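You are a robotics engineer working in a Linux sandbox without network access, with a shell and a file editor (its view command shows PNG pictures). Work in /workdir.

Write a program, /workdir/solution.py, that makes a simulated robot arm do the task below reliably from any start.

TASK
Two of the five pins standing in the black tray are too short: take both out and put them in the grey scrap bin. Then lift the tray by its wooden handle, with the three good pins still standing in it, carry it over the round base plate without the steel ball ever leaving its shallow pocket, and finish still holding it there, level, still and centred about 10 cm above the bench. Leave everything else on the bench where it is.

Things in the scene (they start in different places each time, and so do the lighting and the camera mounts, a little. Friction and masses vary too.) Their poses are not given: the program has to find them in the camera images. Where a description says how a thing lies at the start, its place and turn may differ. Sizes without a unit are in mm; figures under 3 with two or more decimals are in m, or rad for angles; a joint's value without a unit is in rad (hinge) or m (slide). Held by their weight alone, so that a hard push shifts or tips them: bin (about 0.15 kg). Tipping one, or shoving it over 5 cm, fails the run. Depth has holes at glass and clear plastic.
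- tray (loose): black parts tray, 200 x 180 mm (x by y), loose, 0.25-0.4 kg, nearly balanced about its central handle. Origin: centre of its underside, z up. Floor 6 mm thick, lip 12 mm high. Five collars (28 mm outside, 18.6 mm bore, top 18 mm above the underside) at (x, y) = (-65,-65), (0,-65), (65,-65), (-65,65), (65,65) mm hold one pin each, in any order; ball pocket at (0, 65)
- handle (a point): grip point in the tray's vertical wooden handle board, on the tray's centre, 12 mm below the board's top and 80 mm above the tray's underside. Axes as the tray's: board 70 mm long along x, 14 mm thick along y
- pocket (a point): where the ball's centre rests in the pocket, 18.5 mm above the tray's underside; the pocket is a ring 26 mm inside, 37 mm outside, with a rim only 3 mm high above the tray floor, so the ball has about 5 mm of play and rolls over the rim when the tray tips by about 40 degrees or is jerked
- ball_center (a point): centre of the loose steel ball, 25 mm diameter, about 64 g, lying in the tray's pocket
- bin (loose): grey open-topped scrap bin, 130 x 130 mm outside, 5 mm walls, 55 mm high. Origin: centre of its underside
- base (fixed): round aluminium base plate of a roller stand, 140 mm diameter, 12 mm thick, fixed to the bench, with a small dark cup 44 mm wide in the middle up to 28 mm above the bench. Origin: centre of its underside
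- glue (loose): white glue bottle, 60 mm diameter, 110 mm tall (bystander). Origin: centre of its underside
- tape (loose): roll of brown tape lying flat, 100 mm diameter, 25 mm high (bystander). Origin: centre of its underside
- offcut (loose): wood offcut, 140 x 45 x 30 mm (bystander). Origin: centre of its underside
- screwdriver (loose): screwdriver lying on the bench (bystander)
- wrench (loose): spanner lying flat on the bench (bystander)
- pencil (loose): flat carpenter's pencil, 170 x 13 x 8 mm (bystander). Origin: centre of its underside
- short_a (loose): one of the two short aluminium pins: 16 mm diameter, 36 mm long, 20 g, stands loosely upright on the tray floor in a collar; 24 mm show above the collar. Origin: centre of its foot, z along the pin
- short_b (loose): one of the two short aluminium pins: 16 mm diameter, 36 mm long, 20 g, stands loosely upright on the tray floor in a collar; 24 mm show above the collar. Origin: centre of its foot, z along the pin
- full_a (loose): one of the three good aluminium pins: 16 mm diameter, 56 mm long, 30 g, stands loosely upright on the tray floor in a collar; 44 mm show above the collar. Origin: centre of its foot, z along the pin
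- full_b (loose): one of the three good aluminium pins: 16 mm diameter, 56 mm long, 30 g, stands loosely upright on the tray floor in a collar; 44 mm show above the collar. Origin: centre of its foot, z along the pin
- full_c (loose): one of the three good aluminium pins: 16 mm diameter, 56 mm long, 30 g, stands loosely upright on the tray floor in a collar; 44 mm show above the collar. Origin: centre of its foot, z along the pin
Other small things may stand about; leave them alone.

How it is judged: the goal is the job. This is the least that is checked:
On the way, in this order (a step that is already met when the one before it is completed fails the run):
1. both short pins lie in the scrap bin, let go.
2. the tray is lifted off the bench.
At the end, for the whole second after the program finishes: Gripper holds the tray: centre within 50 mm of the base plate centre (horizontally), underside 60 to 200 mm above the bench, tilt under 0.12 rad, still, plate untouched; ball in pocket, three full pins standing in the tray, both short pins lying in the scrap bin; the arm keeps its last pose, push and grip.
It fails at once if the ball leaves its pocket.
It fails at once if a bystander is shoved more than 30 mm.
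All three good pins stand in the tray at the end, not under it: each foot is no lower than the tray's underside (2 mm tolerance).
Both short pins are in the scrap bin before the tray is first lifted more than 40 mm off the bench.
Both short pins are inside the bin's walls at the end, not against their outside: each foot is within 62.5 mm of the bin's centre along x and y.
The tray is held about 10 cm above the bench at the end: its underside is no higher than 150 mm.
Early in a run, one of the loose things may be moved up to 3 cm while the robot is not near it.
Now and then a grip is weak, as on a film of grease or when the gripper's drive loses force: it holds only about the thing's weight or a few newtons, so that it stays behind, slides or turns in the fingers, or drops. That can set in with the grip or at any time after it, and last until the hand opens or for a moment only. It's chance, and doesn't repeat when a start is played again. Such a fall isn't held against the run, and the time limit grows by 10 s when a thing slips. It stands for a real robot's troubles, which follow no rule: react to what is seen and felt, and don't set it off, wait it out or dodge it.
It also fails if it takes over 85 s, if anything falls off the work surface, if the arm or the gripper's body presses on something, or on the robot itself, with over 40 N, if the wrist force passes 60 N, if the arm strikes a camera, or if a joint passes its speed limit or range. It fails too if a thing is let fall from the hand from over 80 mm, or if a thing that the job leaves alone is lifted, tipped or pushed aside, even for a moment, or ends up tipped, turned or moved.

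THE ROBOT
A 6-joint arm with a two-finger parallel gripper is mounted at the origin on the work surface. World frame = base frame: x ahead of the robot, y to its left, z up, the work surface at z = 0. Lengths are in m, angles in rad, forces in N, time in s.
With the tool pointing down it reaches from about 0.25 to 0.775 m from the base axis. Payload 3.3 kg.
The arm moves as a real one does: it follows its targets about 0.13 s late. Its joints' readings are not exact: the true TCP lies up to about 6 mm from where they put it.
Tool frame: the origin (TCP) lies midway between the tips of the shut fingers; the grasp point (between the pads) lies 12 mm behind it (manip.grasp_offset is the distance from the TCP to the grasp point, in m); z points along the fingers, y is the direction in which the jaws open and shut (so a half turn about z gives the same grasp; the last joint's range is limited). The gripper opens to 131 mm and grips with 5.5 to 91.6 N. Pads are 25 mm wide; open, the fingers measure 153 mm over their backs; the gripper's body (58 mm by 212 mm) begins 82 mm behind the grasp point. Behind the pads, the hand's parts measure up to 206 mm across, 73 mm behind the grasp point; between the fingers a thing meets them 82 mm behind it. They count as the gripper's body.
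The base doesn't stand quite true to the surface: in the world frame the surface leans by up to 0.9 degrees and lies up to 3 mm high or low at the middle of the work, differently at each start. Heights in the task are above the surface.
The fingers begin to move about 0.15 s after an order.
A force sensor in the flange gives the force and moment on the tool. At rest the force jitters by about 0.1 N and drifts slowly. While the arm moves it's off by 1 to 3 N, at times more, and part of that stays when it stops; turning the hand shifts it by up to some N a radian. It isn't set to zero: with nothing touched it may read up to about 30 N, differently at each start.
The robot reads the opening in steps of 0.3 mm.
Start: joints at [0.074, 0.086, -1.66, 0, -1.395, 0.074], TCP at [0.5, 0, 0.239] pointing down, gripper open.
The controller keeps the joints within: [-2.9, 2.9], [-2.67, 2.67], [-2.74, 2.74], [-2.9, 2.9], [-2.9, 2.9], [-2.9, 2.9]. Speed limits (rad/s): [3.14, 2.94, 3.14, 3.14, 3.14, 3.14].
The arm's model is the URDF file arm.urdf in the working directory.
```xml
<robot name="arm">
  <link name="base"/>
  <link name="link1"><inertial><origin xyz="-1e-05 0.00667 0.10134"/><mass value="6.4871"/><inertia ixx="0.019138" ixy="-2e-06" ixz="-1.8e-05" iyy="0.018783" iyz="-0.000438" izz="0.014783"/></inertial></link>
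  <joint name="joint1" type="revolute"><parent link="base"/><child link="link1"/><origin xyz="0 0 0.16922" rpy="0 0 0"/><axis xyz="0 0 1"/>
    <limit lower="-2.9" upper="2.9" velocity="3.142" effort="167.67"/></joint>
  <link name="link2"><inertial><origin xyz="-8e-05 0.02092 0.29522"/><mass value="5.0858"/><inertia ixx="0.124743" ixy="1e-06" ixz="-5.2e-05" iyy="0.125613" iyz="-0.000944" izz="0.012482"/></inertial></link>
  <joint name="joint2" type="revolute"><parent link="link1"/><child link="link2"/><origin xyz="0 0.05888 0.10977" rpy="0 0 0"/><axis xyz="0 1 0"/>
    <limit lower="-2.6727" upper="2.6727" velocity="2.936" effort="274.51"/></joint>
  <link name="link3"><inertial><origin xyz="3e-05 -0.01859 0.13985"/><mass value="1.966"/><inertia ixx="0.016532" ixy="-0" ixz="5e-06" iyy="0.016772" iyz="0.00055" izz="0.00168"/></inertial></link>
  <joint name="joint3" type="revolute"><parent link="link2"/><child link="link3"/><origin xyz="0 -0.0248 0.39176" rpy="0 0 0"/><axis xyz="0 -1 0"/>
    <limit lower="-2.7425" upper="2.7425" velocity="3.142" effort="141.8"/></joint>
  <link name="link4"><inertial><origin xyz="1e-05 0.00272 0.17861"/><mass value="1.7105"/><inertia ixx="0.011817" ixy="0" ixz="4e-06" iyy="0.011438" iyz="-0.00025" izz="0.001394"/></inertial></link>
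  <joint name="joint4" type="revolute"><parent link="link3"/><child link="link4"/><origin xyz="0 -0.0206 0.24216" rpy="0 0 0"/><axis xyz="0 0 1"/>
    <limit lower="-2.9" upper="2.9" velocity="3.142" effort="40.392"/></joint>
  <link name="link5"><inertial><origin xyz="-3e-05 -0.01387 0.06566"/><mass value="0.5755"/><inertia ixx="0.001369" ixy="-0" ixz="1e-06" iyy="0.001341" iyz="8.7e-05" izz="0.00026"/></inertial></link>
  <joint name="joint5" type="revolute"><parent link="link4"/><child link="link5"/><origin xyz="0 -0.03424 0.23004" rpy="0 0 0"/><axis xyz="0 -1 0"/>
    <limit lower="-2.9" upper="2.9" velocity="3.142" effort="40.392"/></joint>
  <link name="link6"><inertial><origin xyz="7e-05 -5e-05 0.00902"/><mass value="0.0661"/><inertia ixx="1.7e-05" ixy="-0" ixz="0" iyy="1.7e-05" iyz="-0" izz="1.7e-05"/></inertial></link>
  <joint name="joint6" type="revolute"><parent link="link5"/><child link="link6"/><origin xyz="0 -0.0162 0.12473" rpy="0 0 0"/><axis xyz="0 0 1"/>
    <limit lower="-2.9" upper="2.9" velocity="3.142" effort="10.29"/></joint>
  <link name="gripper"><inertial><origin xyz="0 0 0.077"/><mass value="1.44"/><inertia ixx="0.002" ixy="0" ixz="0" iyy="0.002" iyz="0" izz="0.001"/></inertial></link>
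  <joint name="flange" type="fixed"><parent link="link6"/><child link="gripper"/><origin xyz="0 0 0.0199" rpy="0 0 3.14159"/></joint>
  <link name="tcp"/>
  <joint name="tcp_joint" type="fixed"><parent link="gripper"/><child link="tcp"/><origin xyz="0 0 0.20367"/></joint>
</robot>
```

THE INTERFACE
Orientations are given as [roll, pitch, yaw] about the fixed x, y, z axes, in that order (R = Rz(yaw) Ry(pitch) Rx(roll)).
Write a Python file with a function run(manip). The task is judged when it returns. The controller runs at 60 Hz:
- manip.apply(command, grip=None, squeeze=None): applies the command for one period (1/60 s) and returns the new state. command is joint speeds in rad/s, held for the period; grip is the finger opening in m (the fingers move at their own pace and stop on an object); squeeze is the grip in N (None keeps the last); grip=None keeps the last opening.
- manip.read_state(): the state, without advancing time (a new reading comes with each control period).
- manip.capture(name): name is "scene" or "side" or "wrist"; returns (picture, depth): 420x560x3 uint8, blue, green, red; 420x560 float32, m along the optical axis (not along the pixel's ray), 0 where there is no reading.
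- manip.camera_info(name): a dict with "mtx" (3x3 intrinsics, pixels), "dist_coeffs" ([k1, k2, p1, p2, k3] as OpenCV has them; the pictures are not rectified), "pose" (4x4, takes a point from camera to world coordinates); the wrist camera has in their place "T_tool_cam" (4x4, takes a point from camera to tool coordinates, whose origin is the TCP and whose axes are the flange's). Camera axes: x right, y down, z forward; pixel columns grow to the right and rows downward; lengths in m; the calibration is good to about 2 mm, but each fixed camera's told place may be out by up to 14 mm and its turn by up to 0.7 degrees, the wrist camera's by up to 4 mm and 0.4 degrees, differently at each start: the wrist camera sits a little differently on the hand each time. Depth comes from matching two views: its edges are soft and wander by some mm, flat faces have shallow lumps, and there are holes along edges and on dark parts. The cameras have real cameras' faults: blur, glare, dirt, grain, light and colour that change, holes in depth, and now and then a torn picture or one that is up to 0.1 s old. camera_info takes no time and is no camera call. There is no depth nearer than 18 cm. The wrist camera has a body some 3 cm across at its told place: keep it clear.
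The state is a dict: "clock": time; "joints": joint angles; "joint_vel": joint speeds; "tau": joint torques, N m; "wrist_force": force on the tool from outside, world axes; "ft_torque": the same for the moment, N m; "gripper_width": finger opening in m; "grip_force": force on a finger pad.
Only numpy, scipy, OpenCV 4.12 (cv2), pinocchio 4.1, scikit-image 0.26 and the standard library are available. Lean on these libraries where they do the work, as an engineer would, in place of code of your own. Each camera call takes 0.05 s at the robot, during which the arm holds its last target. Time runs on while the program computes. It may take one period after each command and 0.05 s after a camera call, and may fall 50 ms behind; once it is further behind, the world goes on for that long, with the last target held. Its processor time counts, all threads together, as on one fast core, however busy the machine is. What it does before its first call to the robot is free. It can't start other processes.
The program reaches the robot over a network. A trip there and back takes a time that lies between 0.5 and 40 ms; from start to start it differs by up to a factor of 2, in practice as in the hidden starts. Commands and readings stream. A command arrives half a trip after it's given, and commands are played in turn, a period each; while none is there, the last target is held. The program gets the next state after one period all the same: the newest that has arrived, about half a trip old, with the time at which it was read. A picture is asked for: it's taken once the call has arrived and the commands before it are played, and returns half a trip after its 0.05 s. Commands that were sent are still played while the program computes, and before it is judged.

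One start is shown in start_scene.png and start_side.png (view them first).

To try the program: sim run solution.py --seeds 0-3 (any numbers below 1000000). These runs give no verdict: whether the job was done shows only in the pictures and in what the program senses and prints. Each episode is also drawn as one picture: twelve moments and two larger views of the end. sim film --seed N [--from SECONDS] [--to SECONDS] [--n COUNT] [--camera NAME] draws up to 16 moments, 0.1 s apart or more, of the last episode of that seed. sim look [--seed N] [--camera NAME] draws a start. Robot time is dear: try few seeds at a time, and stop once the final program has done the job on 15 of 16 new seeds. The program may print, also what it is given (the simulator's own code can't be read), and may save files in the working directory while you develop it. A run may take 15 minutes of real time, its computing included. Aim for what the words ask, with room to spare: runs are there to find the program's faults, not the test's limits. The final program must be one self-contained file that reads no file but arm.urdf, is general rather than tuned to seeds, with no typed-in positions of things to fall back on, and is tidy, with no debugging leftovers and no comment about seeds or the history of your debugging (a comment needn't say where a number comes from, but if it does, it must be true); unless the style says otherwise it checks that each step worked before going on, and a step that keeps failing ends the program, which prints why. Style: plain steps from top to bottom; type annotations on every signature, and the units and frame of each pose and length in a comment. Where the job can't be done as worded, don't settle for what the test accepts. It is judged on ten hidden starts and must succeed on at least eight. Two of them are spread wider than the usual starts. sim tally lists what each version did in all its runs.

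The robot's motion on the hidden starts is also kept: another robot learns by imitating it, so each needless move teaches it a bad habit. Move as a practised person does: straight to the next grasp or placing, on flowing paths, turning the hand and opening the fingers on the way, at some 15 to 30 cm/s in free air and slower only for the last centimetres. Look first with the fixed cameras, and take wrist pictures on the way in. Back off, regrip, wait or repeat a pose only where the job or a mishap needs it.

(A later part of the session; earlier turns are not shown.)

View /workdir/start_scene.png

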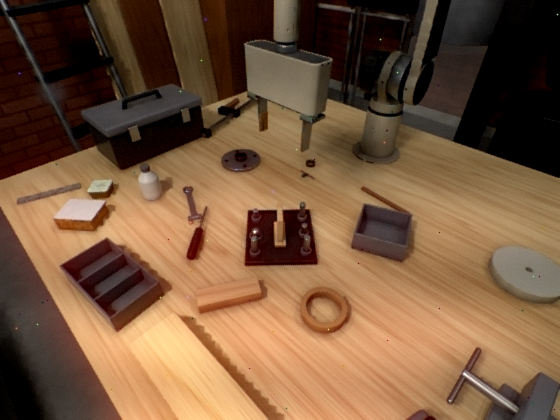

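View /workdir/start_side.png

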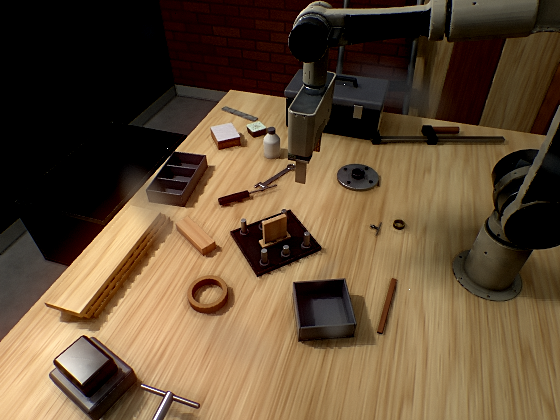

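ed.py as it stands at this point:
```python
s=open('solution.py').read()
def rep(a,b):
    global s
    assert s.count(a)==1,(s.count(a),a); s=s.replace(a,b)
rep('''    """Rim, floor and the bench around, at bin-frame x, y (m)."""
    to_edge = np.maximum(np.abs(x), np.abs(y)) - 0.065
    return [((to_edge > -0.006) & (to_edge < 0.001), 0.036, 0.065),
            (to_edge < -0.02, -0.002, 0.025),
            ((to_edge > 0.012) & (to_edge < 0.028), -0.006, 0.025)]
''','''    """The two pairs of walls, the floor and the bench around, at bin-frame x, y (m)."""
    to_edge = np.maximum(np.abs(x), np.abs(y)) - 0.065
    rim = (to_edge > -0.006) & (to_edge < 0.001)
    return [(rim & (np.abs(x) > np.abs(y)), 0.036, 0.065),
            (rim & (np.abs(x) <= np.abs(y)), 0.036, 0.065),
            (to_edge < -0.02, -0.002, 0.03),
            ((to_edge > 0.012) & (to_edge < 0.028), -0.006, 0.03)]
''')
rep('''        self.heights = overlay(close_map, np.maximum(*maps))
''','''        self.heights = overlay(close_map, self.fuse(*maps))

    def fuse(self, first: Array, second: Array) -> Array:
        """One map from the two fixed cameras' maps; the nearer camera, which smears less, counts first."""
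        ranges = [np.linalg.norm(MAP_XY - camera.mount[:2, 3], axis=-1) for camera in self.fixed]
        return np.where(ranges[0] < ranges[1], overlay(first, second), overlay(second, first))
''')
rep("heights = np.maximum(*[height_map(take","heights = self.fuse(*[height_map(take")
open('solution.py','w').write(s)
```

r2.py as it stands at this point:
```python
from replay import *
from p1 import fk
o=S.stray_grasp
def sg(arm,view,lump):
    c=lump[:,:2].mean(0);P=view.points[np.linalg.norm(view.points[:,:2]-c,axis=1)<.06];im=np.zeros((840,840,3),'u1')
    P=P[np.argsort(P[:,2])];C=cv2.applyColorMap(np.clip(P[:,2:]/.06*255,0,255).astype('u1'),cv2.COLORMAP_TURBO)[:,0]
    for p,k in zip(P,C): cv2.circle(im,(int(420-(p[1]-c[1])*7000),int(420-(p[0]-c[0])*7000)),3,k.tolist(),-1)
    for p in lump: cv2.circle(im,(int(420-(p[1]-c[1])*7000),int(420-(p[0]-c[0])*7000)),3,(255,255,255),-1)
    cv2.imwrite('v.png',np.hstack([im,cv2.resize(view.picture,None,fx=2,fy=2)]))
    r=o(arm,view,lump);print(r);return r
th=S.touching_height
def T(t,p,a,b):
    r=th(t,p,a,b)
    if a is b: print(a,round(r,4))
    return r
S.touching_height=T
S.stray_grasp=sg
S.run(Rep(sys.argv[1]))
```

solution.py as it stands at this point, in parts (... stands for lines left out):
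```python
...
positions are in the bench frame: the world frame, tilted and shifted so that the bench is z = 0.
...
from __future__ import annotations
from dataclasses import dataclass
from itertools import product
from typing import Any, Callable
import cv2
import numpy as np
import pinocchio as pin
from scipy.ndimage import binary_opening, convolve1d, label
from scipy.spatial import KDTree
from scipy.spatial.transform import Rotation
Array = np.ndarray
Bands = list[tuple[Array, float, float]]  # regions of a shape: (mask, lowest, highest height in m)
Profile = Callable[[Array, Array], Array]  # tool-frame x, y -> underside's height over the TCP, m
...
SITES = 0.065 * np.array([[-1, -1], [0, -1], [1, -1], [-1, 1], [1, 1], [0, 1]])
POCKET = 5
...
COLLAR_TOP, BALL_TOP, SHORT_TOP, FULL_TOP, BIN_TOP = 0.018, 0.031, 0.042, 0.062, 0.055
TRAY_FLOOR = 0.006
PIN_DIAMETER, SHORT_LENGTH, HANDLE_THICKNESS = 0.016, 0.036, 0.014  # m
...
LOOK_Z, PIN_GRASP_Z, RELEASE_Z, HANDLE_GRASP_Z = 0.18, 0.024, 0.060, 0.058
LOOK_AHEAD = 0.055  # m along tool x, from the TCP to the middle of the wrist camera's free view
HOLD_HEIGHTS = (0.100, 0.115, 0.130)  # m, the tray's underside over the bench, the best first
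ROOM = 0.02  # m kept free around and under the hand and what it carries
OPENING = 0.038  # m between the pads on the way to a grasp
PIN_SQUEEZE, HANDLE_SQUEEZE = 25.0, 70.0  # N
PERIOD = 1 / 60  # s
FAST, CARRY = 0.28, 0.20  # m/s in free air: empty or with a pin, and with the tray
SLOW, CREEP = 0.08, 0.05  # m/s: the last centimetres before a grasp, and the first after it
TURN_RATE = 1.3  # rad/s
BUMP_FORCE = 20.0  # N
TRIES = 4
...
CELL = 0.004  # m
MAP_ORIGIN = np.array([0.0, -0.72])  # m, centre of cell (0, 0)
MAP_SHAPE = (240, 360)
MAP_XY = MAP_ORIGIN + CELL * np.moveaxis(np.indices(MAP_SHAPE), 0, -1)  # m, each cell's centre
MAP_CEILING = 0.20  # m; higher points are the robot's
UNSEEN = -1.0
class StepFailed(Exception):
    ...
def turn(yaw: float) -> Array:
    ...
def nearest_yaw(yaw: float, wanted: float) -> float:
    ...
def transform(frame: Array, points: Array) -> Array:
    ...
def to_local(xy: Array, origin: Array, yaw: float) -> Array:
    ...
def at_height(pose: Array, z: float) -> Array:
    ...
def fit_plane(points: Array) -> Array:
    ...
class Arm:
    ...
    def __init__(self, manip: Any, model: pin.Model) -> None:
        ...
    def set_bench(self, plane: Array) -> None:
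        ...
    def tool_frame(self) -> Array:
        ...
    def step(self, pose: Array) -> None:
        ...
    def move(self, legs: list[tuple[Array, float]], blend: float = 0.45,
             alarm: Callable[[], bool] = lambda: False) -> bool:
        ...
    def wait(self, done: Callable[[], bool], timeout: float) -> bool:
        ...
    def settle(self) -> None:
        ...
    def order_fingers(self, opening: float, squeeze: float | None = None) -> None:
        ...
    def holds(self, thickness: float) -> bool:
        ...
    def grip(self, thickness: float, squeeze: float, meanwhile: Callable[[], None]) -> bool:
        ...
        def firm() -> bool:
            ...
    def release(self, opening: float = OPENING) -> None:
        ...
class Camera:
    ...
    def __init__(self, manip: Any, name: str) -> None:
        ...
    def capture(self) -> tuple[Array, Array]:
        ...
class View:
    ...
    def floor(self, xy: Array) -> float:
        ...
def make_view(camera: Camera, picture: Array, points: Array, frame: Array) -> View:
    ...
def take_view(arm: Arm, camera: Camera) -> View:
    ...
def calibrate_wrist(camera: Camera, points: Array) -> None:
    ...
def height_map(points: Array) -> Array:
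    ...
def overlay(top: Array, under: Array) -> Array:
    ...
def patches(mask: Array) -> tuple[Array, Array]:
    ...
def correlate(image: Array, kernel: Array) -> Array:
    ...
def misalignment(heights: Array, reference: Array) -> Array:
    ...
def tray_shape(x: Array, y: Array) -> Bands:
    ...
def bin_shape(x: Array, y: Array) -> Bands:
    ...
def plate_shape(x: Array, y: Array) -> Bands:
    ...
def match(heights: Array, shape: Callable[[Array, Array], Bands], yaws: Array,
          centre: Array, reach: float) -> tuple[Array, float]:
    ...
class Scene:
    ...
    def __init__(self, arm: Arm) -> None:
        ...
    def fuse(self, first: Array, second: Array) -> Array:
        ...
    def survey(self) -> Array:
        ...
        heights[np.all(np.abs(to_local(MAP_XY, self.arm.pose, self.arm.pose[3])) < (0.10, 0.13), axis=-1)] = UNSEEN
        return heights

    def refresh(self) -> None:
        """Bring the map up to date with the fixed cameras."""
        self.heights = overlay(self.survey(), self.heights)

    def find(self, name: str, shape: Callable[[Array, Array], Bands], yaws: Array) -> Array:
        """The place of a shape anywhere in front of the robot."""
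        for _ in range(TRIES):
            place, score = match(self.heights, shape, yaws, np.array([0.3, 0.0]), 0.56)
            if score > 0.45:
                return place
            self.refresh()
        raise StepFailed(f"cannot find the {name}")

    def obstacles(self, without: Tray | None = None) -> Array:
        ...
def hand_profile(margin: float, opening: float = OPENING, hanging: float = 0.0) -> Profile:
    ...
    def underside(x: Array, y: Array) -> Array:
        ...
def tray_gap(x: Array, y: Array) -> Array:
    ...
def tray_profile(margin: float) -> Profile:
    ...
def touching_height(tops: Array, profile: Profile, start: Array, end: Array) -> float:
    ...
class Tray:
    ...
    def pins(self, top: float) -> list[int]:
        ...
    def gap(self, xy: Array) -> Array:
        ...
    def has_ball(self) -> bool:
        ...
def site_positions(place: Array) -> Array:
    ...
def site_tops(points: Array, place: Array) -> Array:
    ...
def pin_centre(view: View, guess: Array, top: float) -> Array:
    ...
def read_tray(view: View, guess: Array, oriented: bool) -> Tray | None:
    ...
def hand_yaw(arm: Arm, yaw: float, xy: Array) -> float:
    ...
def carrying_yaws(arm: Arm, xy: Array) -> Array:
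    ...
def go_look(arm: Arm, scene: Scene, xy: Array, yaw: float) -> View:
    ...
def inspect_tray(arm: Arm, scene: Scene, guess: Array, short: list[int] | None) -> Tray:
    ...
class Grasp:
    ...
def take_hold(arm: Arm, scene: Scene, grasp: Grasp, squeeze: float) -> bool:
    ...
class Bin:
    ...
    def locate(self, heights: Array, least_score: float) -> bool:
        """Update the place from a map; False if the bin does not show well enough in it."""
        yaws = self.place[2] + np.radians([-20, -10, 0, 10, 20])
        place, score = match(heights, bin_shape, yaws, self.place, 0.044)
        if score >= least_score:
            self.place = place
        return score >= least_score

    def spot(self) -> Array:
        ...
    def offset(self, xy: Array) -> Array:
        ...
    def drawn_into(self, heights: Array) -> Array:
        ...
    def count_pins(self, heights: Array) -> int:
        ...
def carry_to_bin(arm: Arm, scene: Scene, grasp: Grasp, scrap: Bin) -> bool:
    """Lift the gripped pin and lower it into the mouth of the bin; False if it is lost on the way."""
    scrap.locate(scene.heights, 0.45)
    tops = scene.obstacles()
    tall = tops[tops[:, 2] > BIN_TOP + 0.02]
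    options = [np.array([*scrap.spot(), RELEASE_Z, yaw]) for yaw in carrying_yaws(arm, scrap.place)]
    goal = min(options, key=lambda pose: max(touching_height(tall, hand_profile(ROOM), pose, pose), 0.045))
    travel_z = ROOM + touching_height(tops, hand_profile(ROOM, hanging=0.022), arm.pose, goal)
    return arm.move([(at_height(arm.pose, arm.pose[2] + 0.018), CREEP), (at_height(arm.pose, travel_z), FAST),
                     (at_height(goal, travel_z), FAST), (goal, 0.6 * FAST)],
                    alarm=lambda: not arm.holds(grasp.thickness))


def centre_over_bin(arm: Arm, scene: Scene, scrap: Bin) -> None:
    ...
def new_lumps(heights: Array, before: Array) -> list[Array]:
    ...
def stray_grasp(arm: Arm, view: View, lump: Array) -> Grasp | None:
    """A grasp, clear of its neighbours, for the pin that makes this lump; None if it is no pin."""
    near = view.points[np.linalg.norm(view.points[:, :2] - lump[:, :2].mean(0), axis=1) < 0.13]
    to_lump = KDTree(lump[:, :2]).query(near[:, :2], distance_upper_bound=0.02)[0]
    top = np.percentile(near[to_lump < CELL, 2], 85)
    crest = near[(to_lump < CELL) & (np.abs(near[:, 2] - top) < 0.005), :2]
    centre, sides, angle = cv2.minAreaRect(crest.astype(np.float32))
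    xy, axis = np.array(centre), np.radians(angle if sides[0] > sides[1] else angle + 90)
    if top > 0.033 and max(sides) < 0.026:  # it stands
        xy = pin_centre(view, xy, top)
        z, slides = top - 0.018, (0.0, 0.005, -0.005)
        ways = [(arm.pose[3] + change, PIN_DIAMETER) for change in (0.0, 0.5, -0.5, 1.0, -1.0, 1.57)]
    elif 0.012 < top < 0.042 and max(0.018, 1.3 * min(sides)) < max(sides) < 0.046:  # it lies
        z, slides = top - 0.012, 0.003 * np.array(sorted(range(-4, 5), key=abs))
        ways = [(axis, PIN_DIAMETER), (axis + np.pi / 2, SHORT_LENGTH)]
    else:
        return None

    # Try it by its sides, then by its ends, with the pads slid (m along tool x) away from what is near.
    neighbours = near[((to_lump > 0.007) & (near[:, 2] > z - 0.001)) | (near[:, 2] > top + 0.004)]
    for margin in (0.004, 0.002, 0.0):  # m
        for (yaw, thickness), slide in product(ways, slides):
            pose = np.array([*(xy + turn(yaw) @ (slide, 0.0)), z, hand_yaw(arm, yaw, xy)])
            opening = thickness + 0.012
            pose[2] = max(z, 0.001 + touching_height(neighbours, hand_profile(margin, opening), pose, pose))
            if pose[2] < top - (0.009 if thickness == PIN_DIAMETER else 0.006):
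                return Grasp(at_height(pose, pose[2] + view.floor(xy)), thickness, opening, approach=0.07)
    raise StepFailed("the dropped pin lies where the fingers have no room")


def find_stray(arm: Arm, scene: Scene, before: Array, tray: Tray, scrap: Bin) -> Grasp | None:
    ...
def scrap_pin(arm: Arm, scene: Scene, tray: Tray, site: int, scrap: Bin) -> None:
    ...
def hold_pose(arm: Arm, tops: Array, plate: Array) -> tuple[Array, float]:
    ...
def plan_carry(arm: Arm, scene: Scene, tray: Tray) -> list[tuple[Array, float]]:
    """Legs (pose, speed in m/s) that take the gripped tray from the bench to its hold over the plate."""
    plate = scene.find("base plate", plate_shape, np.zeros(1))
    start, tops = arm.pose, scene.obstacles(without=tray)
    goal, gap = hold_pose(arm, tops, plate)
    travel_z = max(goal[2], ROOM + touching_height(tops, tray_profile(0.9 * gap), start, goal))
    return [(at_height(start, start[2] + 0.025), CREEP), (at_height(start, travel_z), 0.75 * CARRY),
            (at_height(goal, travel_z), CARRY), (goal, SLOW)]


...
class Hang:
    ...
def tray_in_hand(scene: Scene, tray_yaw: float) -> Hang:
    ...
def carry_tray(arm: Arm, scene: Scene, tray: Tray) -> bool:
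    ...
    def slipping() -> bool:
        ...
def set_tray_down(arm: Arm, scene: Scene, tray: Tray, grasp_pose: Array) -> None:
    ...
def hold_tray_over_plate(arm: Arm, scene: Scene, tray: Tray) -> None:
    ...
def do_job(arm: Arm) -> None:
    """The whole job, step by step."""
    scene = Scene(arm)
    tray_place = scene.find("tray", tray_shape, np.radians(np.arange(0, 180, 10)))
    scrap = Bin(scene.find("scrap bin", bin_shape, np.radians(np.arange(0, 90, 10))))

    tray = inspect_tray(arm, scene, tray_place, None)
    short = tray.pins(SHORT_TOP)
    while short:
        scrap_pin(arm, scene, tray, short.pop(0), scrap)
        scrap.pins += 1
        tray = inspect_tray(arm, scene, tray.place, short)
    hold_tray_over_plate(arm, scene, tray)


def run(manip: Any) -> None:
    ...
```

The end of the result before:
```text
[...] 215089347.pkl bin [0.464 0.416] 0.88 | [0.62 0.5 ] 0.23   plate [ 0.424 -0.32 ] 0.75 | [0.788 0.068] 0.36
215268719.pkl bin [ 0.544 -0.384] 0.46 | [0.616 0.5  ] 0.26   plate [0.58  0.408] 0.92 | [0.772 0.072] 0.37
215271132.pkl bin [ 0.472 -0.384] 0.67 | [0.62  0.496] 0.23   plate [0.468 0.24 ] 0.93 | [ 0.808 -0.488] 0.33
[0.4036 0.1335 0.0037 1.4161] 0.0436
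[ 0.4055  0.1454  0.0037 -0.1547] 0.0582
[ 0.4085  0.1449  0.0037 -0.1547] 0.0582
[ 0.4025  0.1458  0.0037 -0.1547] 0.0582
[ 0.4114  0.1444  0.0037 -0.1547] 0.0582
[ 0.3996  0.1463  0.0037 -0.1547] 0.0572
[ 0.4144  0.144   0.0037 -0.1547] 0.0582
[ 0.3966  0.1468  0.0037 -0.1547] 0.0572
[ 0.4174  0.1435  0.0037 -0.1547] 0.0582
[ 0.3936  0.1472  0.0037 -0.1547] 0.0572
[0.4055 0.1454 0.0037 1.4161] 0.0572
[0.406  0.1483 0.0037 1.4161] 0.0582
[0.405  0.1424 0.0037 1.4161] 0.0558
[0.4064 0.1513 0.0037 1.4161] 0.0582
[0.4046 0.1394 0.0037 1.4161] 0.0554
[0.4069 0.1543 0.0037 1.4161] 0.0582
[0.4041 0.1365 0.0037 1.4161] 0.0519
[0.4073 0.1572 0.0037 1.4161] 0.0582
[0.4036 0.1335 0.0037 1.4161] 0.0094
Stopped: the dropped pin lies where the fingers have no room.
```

```bash
cd /workdir; cat > ed.py <<'E'
s=open('solution.py').read()
def rep(a,b):
    global s
    assert s.count(a)==1,(s.count(a),a); s=s.replace(a,b)
rep('''    centre, sides, angle = cv2.minAreaRect(crest.astype(np.float32))
    xy, axis = np.array(centre), np.radians(angle if sides[0] > sides[1] else angle + 90)
''','''    dx, dy = np.linalg.eigh(np.cov(crest.T))[1][:, 1]
    axis = np.arctan2(dy, dx)
    low, high = np.percentile(crest @ turn(axis), (2, 98), axis=0)
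    xy, (length, width) = turn(axis) @ (low + high) / 2, high - low
''')
rep("top > 0.033 and max(sides) < 0.026","top > 0.033 and length < 0.026")
rep("max(0.018, 1.3 * min(sides)) < max(sides) < 0.046","max(0.018, 1.3 * width) < length < 0.046")
rep("ways = [(axis, PIN_DIAMETER), (axis + np.pi / 2, SHORT_LENGTH)]",'''ways = [(yaw + change, thickness) for change in (0.0, 0.1, -0.1)
                for yaw, thickness in ((axis, PIN_DIAMETER), (axis + np.pi / 2, SHORT_LENGTH))]''')
rep("yaws: Array) -> Array:\n        \"\"\"The place of a shape anywhere in front of the robot.","yaws: Array, least_score: float) -> Array:\n        \"\"\"The place of a shape anywhere in front of the robot, trying these yaws (rad).")
rep("            if score > 0.45:\n","            if score >= least_score:\n")
rep("plate_shape, np.zeros(1))","plate_shape, np.zeros(1), 0.48)")
rep("np.arange(0, 180, 10)))","np.arange(0, 180, 10)), 0.35)")
rep("np.arange(0, 90, 10))))","np.arange(0, 90, 10)), 0.3))")
rep("scrap.locate(scene.heights, 0.45)","scrap.locate(scene.heights, 0.35)")
open('solution.py','w').write(s)
E
python3 ed.py; python3 r2.py rec/215334054.pkl | tail -3; cat solution.py; awk 'length>120' solution.py
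```

```text
[0.408  0.1564 0.0037 1.364 ] 0.0582
[0.4031 0.1329 0.0037 1.364 ] 0.0224
Stopped: the dropped pin lies where the fingers have no room.
"""Put the two short pins in the scrap bin, then hold the tray over the base plate.

Lengths are in m, angles in rad, forces in N, times in s. Unless a comment says otherwise,
positions are in the bench frame: the world frame, tilted and shifted so that the bench is z = 0.
A "place" is (x, y, yaw) of a thing on the bench. A "pose" is (x, y, z, yaw) of the TCP with the
tool pointing down; the jaws close across the direction given by the yaw.
"""
from __future__ import annotations

from dataclasses import dataclass
from itertools import product
from typing import Any, Callable

import cv2
import numpy as np
import pinocchio as pin
from scipy.ndimage import binary_opening, convolve1d, label
from scipy.spatial import KDTree
from scipy.spatial.transform import Rotation

Array = np.ndarray
Bands = list[tuple[Array, float, float]]  # regions of a shape: (mask, lowest, highest height in m)
Profile = Callable[[Array, Array], Array]  # tool-frame x, y -> underside's height over the TCP, m

# Things. Tray frame, m: five collars, then the ball's pocket.
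SITES = 0.065 * np.array([[-1, -1], [0, -1], [1, -1], [-1, 1], [1, 1], [0, 1]])
POCKET = 5
# Heights over the bench, m.
COLLAR_TOP, BALL_TOP, SHORT_TOP, FULL_TOP, BIN_TOP = 0.018, 0.031, 0.042, 0.062, 0.055
TRAY_FLOOR = 0.006
PIN_DIAMETER, SHORT_LENGTH, HANDLE_THICKNESS = 0.016, 0.036, 0.014  # m

# Heights of the TCP over the bench, m.
LOOK_Z, PIN_GRASP_Z, RELEASE_Z, HANDLE_GRASP_Z = 0.18, 0.024, 0.060, 0.058
LOOK_AHEAD = 0.055  # m along tool x, from the TCP to the middle of the wrist camera's free view
HOLD_HEIGHTS = (0.100, 0.115, 0.130)  # m, the tray's underside over the bench, the best first
ROOM = 0.02  # m kept free around and under the hand and what it carries
OPENING = 0.038  # m between the pads on the way to a grasp
PIN_SQUEEZE, HANDLE_SQUEEZE = 25.0, 70.0  # N

PERIOD = 1 / 60  # s
FAST, CARRY = 0.28, 0.20  # m/s in free air: empty or with a pin, and with the tray
SLOW, CREEP = 0.08, 0.05  # m/s: the last centimetres before a grasp, and the first after it
TURN_RATE = 1.3  # rad/s
BUMP_FORCE = 20.0  # N
TRIES = 4

# Top-down height maps: heights in m on a grid whose first axis is x.
CELL = 0.004  # m
MAP_ORIGIN = np.array([0.0, -0.72])  # m, centre of cell (0, 0)
MAP_SHAPE = (240, 360)
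MAP_XY = MAP_ORIGIN + CELL * np.moveaxis(np.indices(MAP_SHAPE), 0, -1)  # m, each cell's centre
MAP_CEILING = 0.20  # m; higher points are the robot's
UNSEEN = -1.0


class StepFailed(Exception):
    """A step could not be done; the message says why."""


# ---------------------------------------------------------------- geometry

def turn(yaw: float) -> Array:
    """2x2 rotation by yaw (rad)."""
    return np.array([[np.cos(yaw), -np.sin(yaw)], [np.sin(yaw), np.cos(yaw)]])


def nearest_yaw(yaw: float, wanted: float) -> float:
    """The angle nearest to `wanted` that differs from `yaw` by half turns (rad)."""
    return yaw + np.pi * round((wanted - yaw) / np.pi)


def transform(frame: Array, points: Array) -> Array:
    """Apply a 4x4 transform to Nx3 points (m)."""
    return points @ frame[:3, :3].T + frame[:3, 3]


def to_local(xy: Array, origin: Array, yaw: float) -> Array:
    """Nx2 bench points (m) in the flat frame at `origin` (m) turned by `yaw` (rad)."""
    return (xy - origin[:2]) @ turn(yaw)


def at_height(pose: Array, z: float) -> Array:
    """The same pose with the TCP at height z (m)."""
    return np.array([pose[0], pose[1], z, pose[3]])


def fit_plane(points: Array) -> Array:
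    """(a, b, c) of the plane z = a x + b y + c (m) that most of the Nx3 points lie in."""
    if len(points) < 100:
        raise StepFailed("too little depth in the picture")
    rows = np.c_[points[:, :2], np.ones(len(points))]
    plane = np.array([0.0, 0.0, np.median(points[:, 2])])
    for tolerance in (0.02, 0.01, 0.005, 0.003, 0.003):
        near = np.abs(points[:, 2] - rows @ plane) < tolerance
        plane = np.linalg.lstsq(rows[near], points[near, 2], rcond=None)[0]
    return plane


# ---------------------------------------------------------------- the arm

class Arm:
    """Streams smooth tool motions to the joints, and works the gripper."""

    def __init__(self, manip: Any, model: pin.Model) -> None:
        self.manip, self.model, self.data = manip, model, model.createData()
        self.tcp = model.getFrameId("tcp")
        self.state = manip.read_state()
        self.joints = np.array(self.state["joints"])  # rad, the controller's target
        self.free_force = np.array(self.state["wrist_force"])  # N, world axes, with the hand empty
        self.set_bench(np.zeros(3))
        self.reached = self.pose[:2]  # x, y (m) of the TCP when the last move ended or met trouble

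    def set_bench(self, plane: Array) -> None:
        """Define the bench frame from the bench's plane (a, b, c) in the world frame."""
        self.bench = np.eye(4)  # bench frame -> world frame
        self.bench[:3, :3] = Rotation.from_rotvec([plane[1], -plane[0], 0.0]).as_matrix()
        self.bench[2, 3] = plane[2]
        tool = self.tool_frame()
        self.pose = np.append(tool[:3, 3], np.arctan2(tool[1, 0], tool[0, 0]))  # the target pose

    def tool_frame(self) -> Array:
        """4x4 transform from the tool frame to the bench frame, from the joint readings."""
        pin.framesForwardKinematics(self.model, self.data, np.array(self.state["joints"]))
        return np.linalg.inv(self.bench) @ self.data.oMf[self.tcp].homogeneous

    def step(self, pose: Array) -> None:
        """Send the TCP to a nearby pose within one period."""
        goal = np.diag([1.0, -1.0, -1.0, 1.0])
        goal[:2, :2] = turn(pose[3]) @ goal[:2, :2]
        goal[:3, 3] = pose[:3]
        jacobian = pin.computeFrameJacobian(self.model, self.data, self.joints, self.tcp)
        pin.framesForwardKinematics(self.model, self.data, self.joints)
        error = pin.log6(self.data.oMf[self.tcp].actInv(pin.SE3(self.bench @ goal))).vector
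        speeds = np.linalg.solve(jacobian.T @ jacobian + 1e-5 * np.eye(6), jacobian.T @ error) / PERIOD
        speeds /= max(1.0, np.max(np.abs(speeds) / (0.7 * self.model.velocityLimit)))
        joints = self.joints + speeds * PERIOD
        if np.any(np.abs(joints) > self.model.upperPositionLimit - 0.02):
            raise StepFailed("the pose is outside the joints' range")
        self.joints, self.pose = joints, np.array(pose)
        self.state = self.manip.apply(speeds)

    def move(self, legs: list[tuple[Array, float]], blend: float = 0.45,
             alarm: Callable[[], bool] = lambda: False) -> bool:
        """Flow along straight legs (end pose, speed in m/s), their corners rounded over `blend` s.

        Returns False if it stopped early, at a bump or because `alarm` went off.
        """
        corners = np.array([self.pose] + [pose for pose, _ in legs])
        steps = np.diff(corners, axis=0)
        durations = np.maximum(np.linalg.norm(steps[:, :3], axis=1) / [speed for _, speed in legs],
                               np.abs(steps[:, 3]) / TURN_RATE)
        times = np.append(0.0, np.cumsum(durations + 1e-6))
        ticks = np.arange(-blend / 2, times[-1] + blend / 2 + PERIOD, PERIOD)
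        window = np.hanning(2 * round(blend / PERIOD / 2) + 1)
        path = np.column_stack([np.interp(ticks, times, column) for column in corners.T])
        path = convolve1d(path, window / window.sum(), axis=0, mode="nearest")
        under_way = np.linalg.norm(path[:, None] - corners[[0, -1]], axis=2).min(axis=1) > 5e-5
        path = np.vstack([path[under_way], corners[-1]])

        if self.state["gripper_width"] > OPENING - 0.002 and self.state["grip_force"] < 1.0:
            self.free_force = np.array(self.state["wrist_force"])
        for i, pose in enumerate(path):
            self.step(pose)
            self.reached = self.tool_frame()[:2, 3]
            if np.linalg.norm(self.state["wrist_force"] - self.free_force) > BUMP_FORCE:
                for back in path[max(i - 12, 0):i][::-2]:
                    self.step(back)
                return False
            if alarm():
                for tick in i + np.cumsum(np.linspace(1.0, 0.0, round(0.6 * blend / PERIOD))):
                    self.step(np.array([np.interp(tick, np.arange(len(path)), c) for c in path.T]))
                return False
        return True

    def wait(self, done: Callable[[], bool], timeout: float) -> bool:
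        """Hold the pose until `done`, for at most `timeout` s."""
        for _ in range(round(timeout / PERIOD)):
            if done():
                return True
            self.step(self.pose)
        return done()

    def settle(self) -> None:
        """Let the arm catch up with its target."""
        self.wait(lambda: np.abs(self.state["joint_vel"]).max() < 0.02, 0.6)

    def order_fingers(self, opening: float, squeeze: float | None = None) -> None:
        """Start the fingers towards an opening (m), with a squeeze (N)."""
        self.state = self.manip.apply(np.zeros(6), grip=opening, squeeze=squeeze)

    def holds(self, thickness: float) -> bool:
        """Whether the pads are as far apart as a thing of this thickness (m) keeps them."""
        return abs(self.state["gripper_width"] - thickness) < 0.005

    def grip(self, thickness: float, squeeze: float, meanwhile: Callable[[], None]) -> bool:
        """Close on a thing of this thickness (m); True if the pads hold it with about `squeeze` (N)."""
        def firm() -> bool:
            return self.state["grip_force"] > 0.7 * squeeze

        self.order_fingers(0.0, squeeze)
        meanwhile()
        self.wait(lambda: firm() or self.state["gripper_width"] < thickness / 2, 0.7)
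        if self.holds(thickness) and not firm():
            print("The grip is weak; closing again.")
            self.release(0.0)
            self.order_fingers(0.0, squeeze)
            self.wait(lambda: firm() and self.holds(thickness), 0.9)
        return self.holds(thickness) and firm()

    def release(self, opening: float = OPENING) -> None:
        """Open to at least `opening` (m), waiting until the pads are clear of what they held."""
        width = self.state["gripper_width"]
        self.order_fingers(max(opening, width + 0.012))
        if not self.wait(lambda: self.state["gripper_width"] > width + 0.005, 1.5):
            raise StepFailed("the gripper does not open")


# ---------------------------------------------------------------- cameras

class Camera:
    """One of the colour and depth cameras."""

    def __init__(self, manip: Any, name: str) -> None:
        info = manip.camera_info(name)
        self.manip, self.name = manip, name
        self.matrix, self.distortion = info["mtx"], info["dist_coeffs"]
        # Camera frame -> tool frame for the wrist camera, -> world frame for the fixed ones.
        self.mount = np.array(info["T_tool_cam" if name == "wrist" else "pose"])
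        x, y = cv2.initInverseRectificationMap(self.matrix, self.distortion, np.eye(3), np.eye(3),
                                               (560, 420), cv2.CV_32FC1)
        self.rays = np.dstack([x, y, np.ones_like(x)]).reshape(-1, 3)

    def capture(self) -> tuple[Array, Array]:
        """The picture, and Nx3 camera-frame points (m) without those smeared across depth edges."""
        picture, depth = self.manip.capture(self.name)
        block = np.ones((3, 3), np.uint8)
        jump = cv2.dilate(depth, block) - cv2.erode(np.where(depth > 0, depth, np.inf), block)
        good = np.flatnonzero((depth > 0) & (jump < 0.04 * depth))
        return picture, self.rays[good] * depth.ravel()[good, None]


@dataclass
class View:
    """A capture, measured against the bench as it shows in that same capture."""

    picture: Array
    camera: Camera
    frame: Array  # 4x4, camera frame -> bench frame
    plane: Array  # (a, b, c): the bench appears at z = a x + b y + c, m
    points: Array  # Nx3, m: x, y and the height over that plane

    def floor(self, xy: Array) -> float:
        """The z (m) at which the bench appears at xy (m)."""
        return float(self.plane[:2] @ xy[:2] + self.plane[2])


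def make_view(camera: Camera, picture: Array, points: Array, frame: Array) -> View:
    """Take camera-frame points (m) to the bench frame by `frame` and level them."""
    points = transform(frame, points)
    sample = points[::23]
    plane = fit_plane(sample[(np.abs(sample[:, 2]) < 0.04) & (np.hypot(*sample[:, :2].T) < 0.9)])
    points[:, 2] -= points[:, :2] @ plane[:2] + plane[2]
    return View(picture, camera, frame, plane, points)


def take_view(arm: Arm, camera: Camera) -> View:
    """Capture from where the camera is now."""
    picture, points = camera.capture()
    arm.state = arm.manip.read_state()
    if camera.name != "wrist":
        return make_view(camera, picture, points, np.linalg.inv(arm.bench) @ camera.mount)
    x, _, z = transform(camera.mount, points).T
    on_fingers = (z < 0.03) & (np.abs(x) < 0.025)
    return make_view(camera, picture, points[~on_fingers], arm.tool_frame() @ camera.mount)


def calibrate_wrist(camera: Camera, points: Array) -> None:
    """Shift the wrist camera's mount so that the open fingertips it sees lie where they are."""
    front_edge = 0.0115  # m along tool x, as the fingertips show in depth
    points = transform(camera.mount, points)
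    tips = [points[(points[:, 2] < 0.004) & (side * points[:, 1] > 0.03)] for side in (-1, 1)]
    if min(map(len, tips)) > 40:
        front = np.mean([np.percentile(tip[:, 0], 97) for tip in tips])
        middle = (np.percentile(tips[0][:, 1], 90) + np.percentile(tips[1][:, 1], 10)) / 2
        camera.mount[:2, 3] -= np.clip([front - front_edge, middle], -0.005, 0.005)


# ---------------------------------------------------------------- height maps

def height_map(points: Array) -> Array:
    """The greatest height (m) of the Nx3 points in each cell; small gaps are filled."""
    i, j = np.round((points[:, :2] - MAP_ORIGIN) / CELL).astype(int).T
    keep = (i >= 0) & (j >= 0) & (i < MAP_SHAPE[0]) & (j < MAP_SHAPE[1]) & (points[:, 2] < MAP_CEILING)
    heights = np.full(MAP_SHAPE, UNSEEN, np.float32)
    np.maximum.at(heights.ravel(), (i * MAP_SHAPE[1] + j)[keep], points[keep, 2].astype(np.float32))
    return overlay(heights, cv2.morphologyEx(heights, cv2.MORPH_CLOSE, np.ones((3, 3), np.uint8)))


def overlay(top: Array, under: Array) -> Array:
    """The map `top`, with its unseen cells taken from `under`."""
    return np.where(top > UNSEEN, top, under)


def patches(mask: Array) -> tuple[Array, Array]:
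    """Labels of the mask's connected patches, without one-cell slivers, and each label's cell count."""
    labels, _ = label(binary_opening(mask, np.ones((2, 2))))
    return labels, np.bincount(labels.ravel())


def correlate(image: Array, kernel: Array) -> Array:
    """Sum of products for each position of the kernel inside the image."""
< truncated lines 316-633 >
        dx, dy = self.place[:2] - self.last_release
        return self.last_release + turn(np.arctan2(dy, dx)) @ (max(np.hypot(dx, dy), 0.025), 0.0)

    def offset(self, xy: Array) -> Array:
        """How far (m) Nx2 points (m) lie from the centre, along the worse of the bin's axes."""
        return np.abs(to_local(xy, self.place, self.place[2])).max(axis=-1)

    def drawn_into(self, heights: Array) -> Array:
        """The map with the bin as a block where it stands now, and bare bench where it may have stood."""
        offset = self.offset(MAP_XY)
        return np.where(offset < 0.066, BIN_TOP, np.where(offset < 0.12, 0.0, heights)).astype(np.float32)

    def count_pins(self, heights: Array) -> int:
        """How many pins a map shows on the bin's floor."""
        raised = (heights > 0.014) & (heights < 0.047) & (self.offset(MAP_XY) < 0.052)
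        volumes = CELL ** 2 * np.bincount(patches(raised)[0].ravel(), heights.ravel() - 0.005)[1:]  # m^3
        return int(np.sum(volumes > 2e-6) + np.sum(volumes > 15e-6))  # two that touch make one big patch


def carry_to_bin(arm: Arm, scene: Scene, grasp: Grasp, scrap: Bin) -> bool:
    """Lift the gripped pin and lower it into the mouth of the bin; False if it is lost on the way."""
    scrap.locate(scene.heights, 0.35)
    tops = scene.obstacles()
    tall = tops[tops[:, 2] > BIN_TOP + 0.02]
    options = [np.array([*scrap.spot(), RELEASE_Z, yaw]) for yaw in carrying_yaws(arm, scrap.place)]
    goal = min(options, key=lambda pose: max(touching_height(tall, hand_profile(ROOM), pose, pose), 0.045))
    travel_z = ROOM + touching_height(tops, hand_profile(ROOM, hanging=0.022), arm.pose, goal)
    return arm.move([(at_height(arm.pose, arm.pose[2] + 0.018), CREEP), (at_height(arm.pose, travel_z), FAST),
                     (at_height(goal, travel_z), FAST), (goal, 0.6 * FAST)],
                    alarm=lambda: not arm.holds(grasp.thickness))


def centre_over_bin(arm: Arm, scene: Scene, scrap: Bin) -> None:
    """Check that the bin is under the hand, and follow it if it was moved."""
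    for _ in range(TRIES):
        if scrap.locate(height_map(take_view(arm, scene.wrist).points), 0.2):
            if scrap.offset(arm.pose[:2]) > 0.036:
                arm.move([(np.append(scrap.spot(), arm.pose[2:]), 2 * SLOW)])
            return
        arm.settle()
    raise StepFailed("the bin is not under the hand")


def new_lumps(heights: Array, before: Array) -> list[Array]:
    """The pin-sized lumps in a map that were not there before, each as Nx3 cell tops (m)."""
    rise = heights - cv2.dilate(before, np.ones((3, 3), np.uint8))
    labels, cells = patches((rise > 0.006) & (rise < 0.05) & (heights > 0.009))
    lumps = []
    for i in np.flatnonzero((cells >= 9) & (cells <= 110)):
        lump = labels == i
        # The edge of a larger thing can look new too, but its top goes on beyond the lump.
        level, _ = patches(np.abs(heights - np.percentile(heights[lump], 80)) < 0.0035)
        whole = lump | np.isin(level, level[lump & (level > 0)])
        if heights[lump].max() < 0.056 and np.ptp(MAP_XY[whole], axis=0).max() < 0.06:
            lumps.append(np.c_[MAP_XY[lump], heights[lump]])
    return lumps


def stray_grasp(arm: Arm, view: View, lump: Array) -> Grasp | None:
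    """A grasp, clear of its neighbours, for the pin that makes this lump; None if it is no pin."""
    near = view.points[np.linalg.norm(view.points[:, :2] - lump[:, :2].mean(0), axis=1) < 0.13]
    to_lump = KDTree(lump[:, :2]).query(near[:, :2], distance_upper_bound=0.02)[0]
    top = np.percentile(near[to_lump < CELL, 2], 85)
    crest = near[(to_lump < CELL) & (np.abs(near[:, 2] - top) < 0.005), :2]
    dx, dy = np.linalg.eigh(np.cov(crest.T))[1][:, 1]
    axis = np.arctan2(dy, dx)
    low, high = np.percentile(crest @ turn(axis), (2, 98), axis=0)
    xy, (length, width) = turn(axis) @ (low + high) / 2, high - low
    if top > 0.033 and length < 0.026:  # it stands
        xy = pin_centre(view, xy, top)
        z, slides = top - 0.018, (0.0, 0.005, -0.005)
        ways = [(arm.pose[3] + change, PIN_DIAMETER) for change in (0.0, 0.5, -0.5, 1.0, -1.0, 1.57)]
    elif 0.012 < top < 0.042 and max(0.018, 1.3 * width) < length < 0.046:  # it lies
        z, slides = top - 0.012, 0.003 * np.array(sorted(range(-4, 5), key=abs))
        ways = [(yaw + change, thickness) for change in (0.0, 0.1, -0.1)
                for yaw, thickness in ((axis, PIN_DIAMETER), (axis + np.pi / 2, SHORT_LENGTH))]
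    else:
        return None

    # Try it by its sides, then by its ends, with the pads slid (m along tool x) away from what is near.
    neighbours = near[((to_lump > 0.007) & (near[:, 2] > z - 0.001)) | (near[:, 2] > top + 0.004)]
    for margin in (0.004, 0.002, 0.0):  # m
        for (yaw, thickness), slide in product(ways, slides):
            pose = np.array([*(xy + turn(yaw) @ (slide, 0.0)), z, hand_yaw(arm, yaw, xy)])
            opening = thickness + 0.012
            pose[2] = max(z, 0.001 + touching_height(neighbours, hand_profile(margin, opening), pose, pose))
            if pose[2] < top - (0.009 if thickness == PIN_DIAMETER else 0.006):
                return Grasp(at_height(pose, pose[2] + view.floor(xy)), thickness, opening, approach=0.07)
    raise StepFailed("the dropped pin lies where the fingers have no room")


def find_stray(arm: Arm, scene: Scene, before: Array, tray: Tray, scrap: Bin) -> Grasp | None:
    """Look for the pin that left the hand: its grasp, or None if it fell into the bin.

    The wrist camera looks where it fell, then wherever something new shows, then at bin and tray.
    """
    spot, seen, hints = arm.reached, [], []  # x, y (m)
    for _ in range(TRIES + 2):
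        view = go_look(arm, scene, spot, arm.pose[3])
        heights = height_map(view.points)
        if scrap.locate(heights, 0.6) and scrap.count_pins(heights) > scrap.pins:
            return None
        background = np.where(tray.gap(MAP_XY) < CELL, before, scrap.drawn_into(before))
        for lump in sorted(new_lumps(heights, background), key=len, reverse=True):
            centre = lump[:, :2].mean(0)
            well_in_view = np.all(np.abs(to_local(centre, spot, arm.pose[3])) < (0.085, 0.17))
            grasp = stray_grasp(arm, view, lump) if well_in_view else None
            if grasp is not None:
                return grasp
            hints.append(centre)
        if not seen:
            afar = [lump[:, :2].mean(0) for lump in new_lumps(scene.survey(), background) if lump[:, 2].max() < 0.042]
            afar = [xy for xy in afar if tray.gap(xy) > 0.02]
            hints += sorted(afar, key=lambda xy: np.linalg.norm(xy - spot))[:3]
        seen.append(spot)
        unseen = [xy for xy in hints + [scrap.place[:2], tray.place[:2]]
                  if 0.25 < np.linalg.norm(xy) < 0.77 and np.linalg.norm(seen - xy, axis=1).min() > 0.03]
        if not unseen:
            break
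        spot = unseen[0]
    raise StepFailed("cannot find the pin that was dropped")


def scrap_pin(arm: Arm, scene: Scene, tray: Tray, site: int, scrap: Bin) -> None:
    """Take the short pin from a collar and let it go in the bin."""
    xy = tray.centres[site]
    grasp = Grasp(np.array([*xy, PIN_GRASP_Z + tray.view.floor(xy), arm.pose[3]]), PIN_DIAMETER)
    scene.heights = overlay(height_map(tray.view.points), scene.heights)
    without_pin = scene.heights.copy()
    without_pin[np.linalg.norm(MAP_XY - xy, axis=-1) < 0.016] = COLLAR_TOP
    for _ in range(TRIES):
        if take_hold(arm, scene, grasp, PIN_SQUEEZE) and carry_to_bin(arm, scene, grasp, scrap):
            centre_over_bin(arm, scene, scrap)
            if arm.holds(grasp.thickness):
                arm.release()
                scrap.last_release = arm.pose[:2]
                return
        print("The pin is not in the hand; looking for it.")
        arm.release(grasp.opening)
        grasp = find_stray(arm, scene, without_pin, tray, scrap)
        if grasp is None:
            return
    raise StepFailed("a short pin keeps getting away")


# ---------------------------------------------------------------- steps: the tray

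def hold_pose(arm: Arm, tops: Array, plate: Array) -> tuple[Array, float]:
    """The pose in which to hold the gripped tray over the plate (m), and the gap (m) beside the tray.

    Only tall things near the plate make it turn, rise or give way from the centre.
    """
    tops = tops[np.linalg.norm(tops[:, :2] - plate[:2], axis=1) < 0.19]
    shifts = np.array([np.zeros(2)] + [turn(angle) @ (reach, 0.0) for reach in (0.008, 0.016, 0.024, 0.032)
                                       for angle in np.arange(8) * np.pi / 4])  # m
    options = []
    for height in HOLD_HEIGHTS:
        in_the_way = tops[tops[:, 2] > height - ROOM, :2]
        for yaw in carrying_yaws(arm, plate):
            local = to_local(in_the_way - shifts[:, None], plate, yaw)
            gaps = tray_gap(local[..., 0], local[..., 1]).min(axis=1, initial=ROOM)
            costs = 10 * (ROOM - gaps) + np.linalg.norm(shifts, axis=1) + height + 0.015 * abs(yaw - arm.pose[3])
            best = costs.argmin()
            pose = np.array([*(plate[:2] + shifts[best]), arm.pose[2] + height, yaw])
            options.append((costs[best], pose, gaps[best]))
    _, pose, gap = min(options, key=lambda option: option[0])
    if gap < CELL:
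        raise StepFailed("there is no room for the tray over the plate")
    return pose, gap


def plan_carry(arm: Arm, scene: Scene, tray: Tray) -> list[tuple[Array, float]]:
    """Legs (pose, speed in m/s) that take the gripped tray from the bench to its hold over the plate."""
    plate = scene.find("base plate", plate_shape, np.zeros(1), 0.48)
    start, tops = arm.pose, scene.obstacles(without=tray)
    goal, gap = hold_pose(arm, tops, plate)
    travel_z = max(goal[2], ROOM + touching_height(tops, tray_profile(0.9 * gap), start, goal))
    return [(at_height(start, start[2] + 0.025), CREEP), (at_height(start, travel_z), 0.75 * CARRY),
            (at_height(goal, travel_z), CARRY), (goal, SLOW)]


@dataclass
class Hang:
    """How the tray hangs in the hand."""

    slide: float  # m it has slid down since it was gripped
    tilt: float  # rad
    ball_seen: bool


def tray_in_hand(scene: Scene, tray_yaw: float) -> Hang:
    """Measure the held tray, whose x axis lies at `tray_yaw` (rad, seen from above) to the tool's."""
    # Points in a frame that has z up and its origin at the underside of a tray that has not slid.
    points = transform(scene.wrist.mount, scene.wrist.capture()[1][::3]) * (1, -1, -1) + (0, 0, HANDLE_GRASP_Z)
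    x, y, z = points.T
    plane = fit_plane(points[(np.abs(x) < 0.09) & (np.abs(y) < 0.08) & (z > -0.05) & (z < 0.03)])
    points[:, 2] += TRAY_FLOOR - (points[:, :2] @ plane[:2] + plane[2])
    ball_top = site_tops(points, np.array([0.0, 0.0, tray_yaw]))[POCKET]
    return Hang(TRAY_FLOOR - plane[2], np.hypot(*plane[:2]), abs(ball_top - BALL_TOP) < 0.006)


def carry_tray(arm: Arm, scene: Scene, tray: Tray) -> bool:
    """Carry the gripped tray over the plate; True if it hangs there level and still."""
    start, tray_yaw = arm.pose, tray.place[2] - arm.pose[3]
    legs = plan_carry(arm, scene, tray)
    hangs: list[Hang] = []

    def slipping() -> bool:
        if not arm.holds(HANDLE_THICKNESS):
            return True
        if arm.state["grip_force"] < HANDLE_SQUEEZE / 2 and np.linalg.norm(arm.pose[:2] - start[:2]) < 0.01:
            return True
        if hangs or arm.pose[2] < start[2] + 0.022:
            return False
        hangs.append(tray_in_hand(scene, tray_yaw))  # once, just clear of the bench
        return hangs[0].slide > 0.006 or hangs[0].tilt > 0.05

    if not arm.move(legs, blend=0.8, alarm=slipping):
        return False
    arm.settle()
    for _ in range(TRIES):
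        if not arm.holds(HANDLE_THICKNESS):
            return False
        last, hang = hangs[-1], tray_in_hand(scene, tray_yaw)
        if hang.slide > 0.018 or hang.tilt > 0.07:
            return False
        if abs(hang.slide - last.slide) < 0.001 and abs(hang.tilt - last.tilt) < 0.01 and hang.ball_seen:
            return True
        hangs.append(hang)
        arm.wait(lambda: not arm.holds(HANDLE_THICKNESS), 0.4)  # is it still moving in the fingers?
    if not hangs[-1].ball_seen:
        raise StepFailed("the ball does not show in its pocket")
    return False


def set_tray_down(arm: Arm, scene: Scene, tray: Tray, grasp_pose: Array) -> None:
    """Take a tray that has slipped in the fingers back to where it was gripped."""
    slide = max(tray_in_hand(scene, tray.place[2] - grasp_pose[3]).slide, 0.0)
    goal = at_height(grasp_pose, grasp_pose[2] + slide)
    legs = [(goal, CREEP)]
    if arm.pose[2] > goal[2] + 0.04:
        legs.insert(0, (at_height(goal, goal[2] + 0.02), 0.75 * CARRY))
    if np.linalg.norm(arm.pose[:2] - goal[:2]) > 0.01:
        tops = scene.obstacles(without=tray)
        travel_z = max(arm.pose[2], ROOM + slide + touching_height(tops, tray_profile(CELL), arm.pose, goal))
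        legs[:0] = [(at_height(arm.pose, travel_z), SLOW), (at_height(goal, travel_z), CARRY)]
    arm.move(legs, blend=0.8, alarm=lambda: not arm.holds(HANDLE_THICKNESS))
    arm.settle()


def hold_tray_over_plate(arm: Arm, scene: Scene, tray: Tray) -> None:
    """Grip the handle and carry the tray over the plate, with a new grip if it slips."""
    for _ in range(TRIES):
        pose = np.array([*tray.place[:2], HANDLE_GRASP_Z + tray.view.floor(tray.place),
                         nearest_yaw(tray.place[2], arm.pose[3])])
        if take_hold(arm, scene, Grasp(pose, HANDLE_THICKNESS), HANDLE_SQUEEZE):
            if carry_tray(arm, scene, tray):
                return
            if arm.holds(HANDLE_THICKNESS):
                set_tray_down(arm, scene, tray, pose)
        print("The tray is not held well; gripping it again.")
        arm.release()
        tray = inspect_tray(arm, scene, np.append(arm.pose[:2], tray.place[2] + arm.pose[3] - pose[3]), [])
    raise StepFailed("the tray keeps slipping")


def do_job(arm: Arm) -> None:
    """The whole job, step by step."""
    scene = Scene(arm)
    tray_place = scene.find("tray", tray_shape, np.radians(np.arange(0, 180, 10)), 0.35)
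    scrap = Bin(scene.find("scrap bin", bin_shape, np.radians(np.arange(0, 90, 10)), 0.3))

    tray = inspect_tray(arm, scene, tray_place, None)
    short = tray.pins(SHORT_TOP)
    while short:
        scrap_pin(arm, scene, tray, short.pop(0), scrap)
        scrap.pins += 1
        tray = inspect_tray(arm, scene, tray.place, short)
    hold_tray_over_plate(arm, scene, tray)


def run(manip: Any) -> None:
    """Entry point."""
    cv2.setNumThreads(1)
    model = pin.buildModelFromUrdf("arm.urdf")
    try:
        do_job(Arm(manip, model))
        print("Done: the short pins are in the bin and the tray is held over the plate.")
    except StepFailed as failure:
        print(f"Stopped: {failure}.")
```

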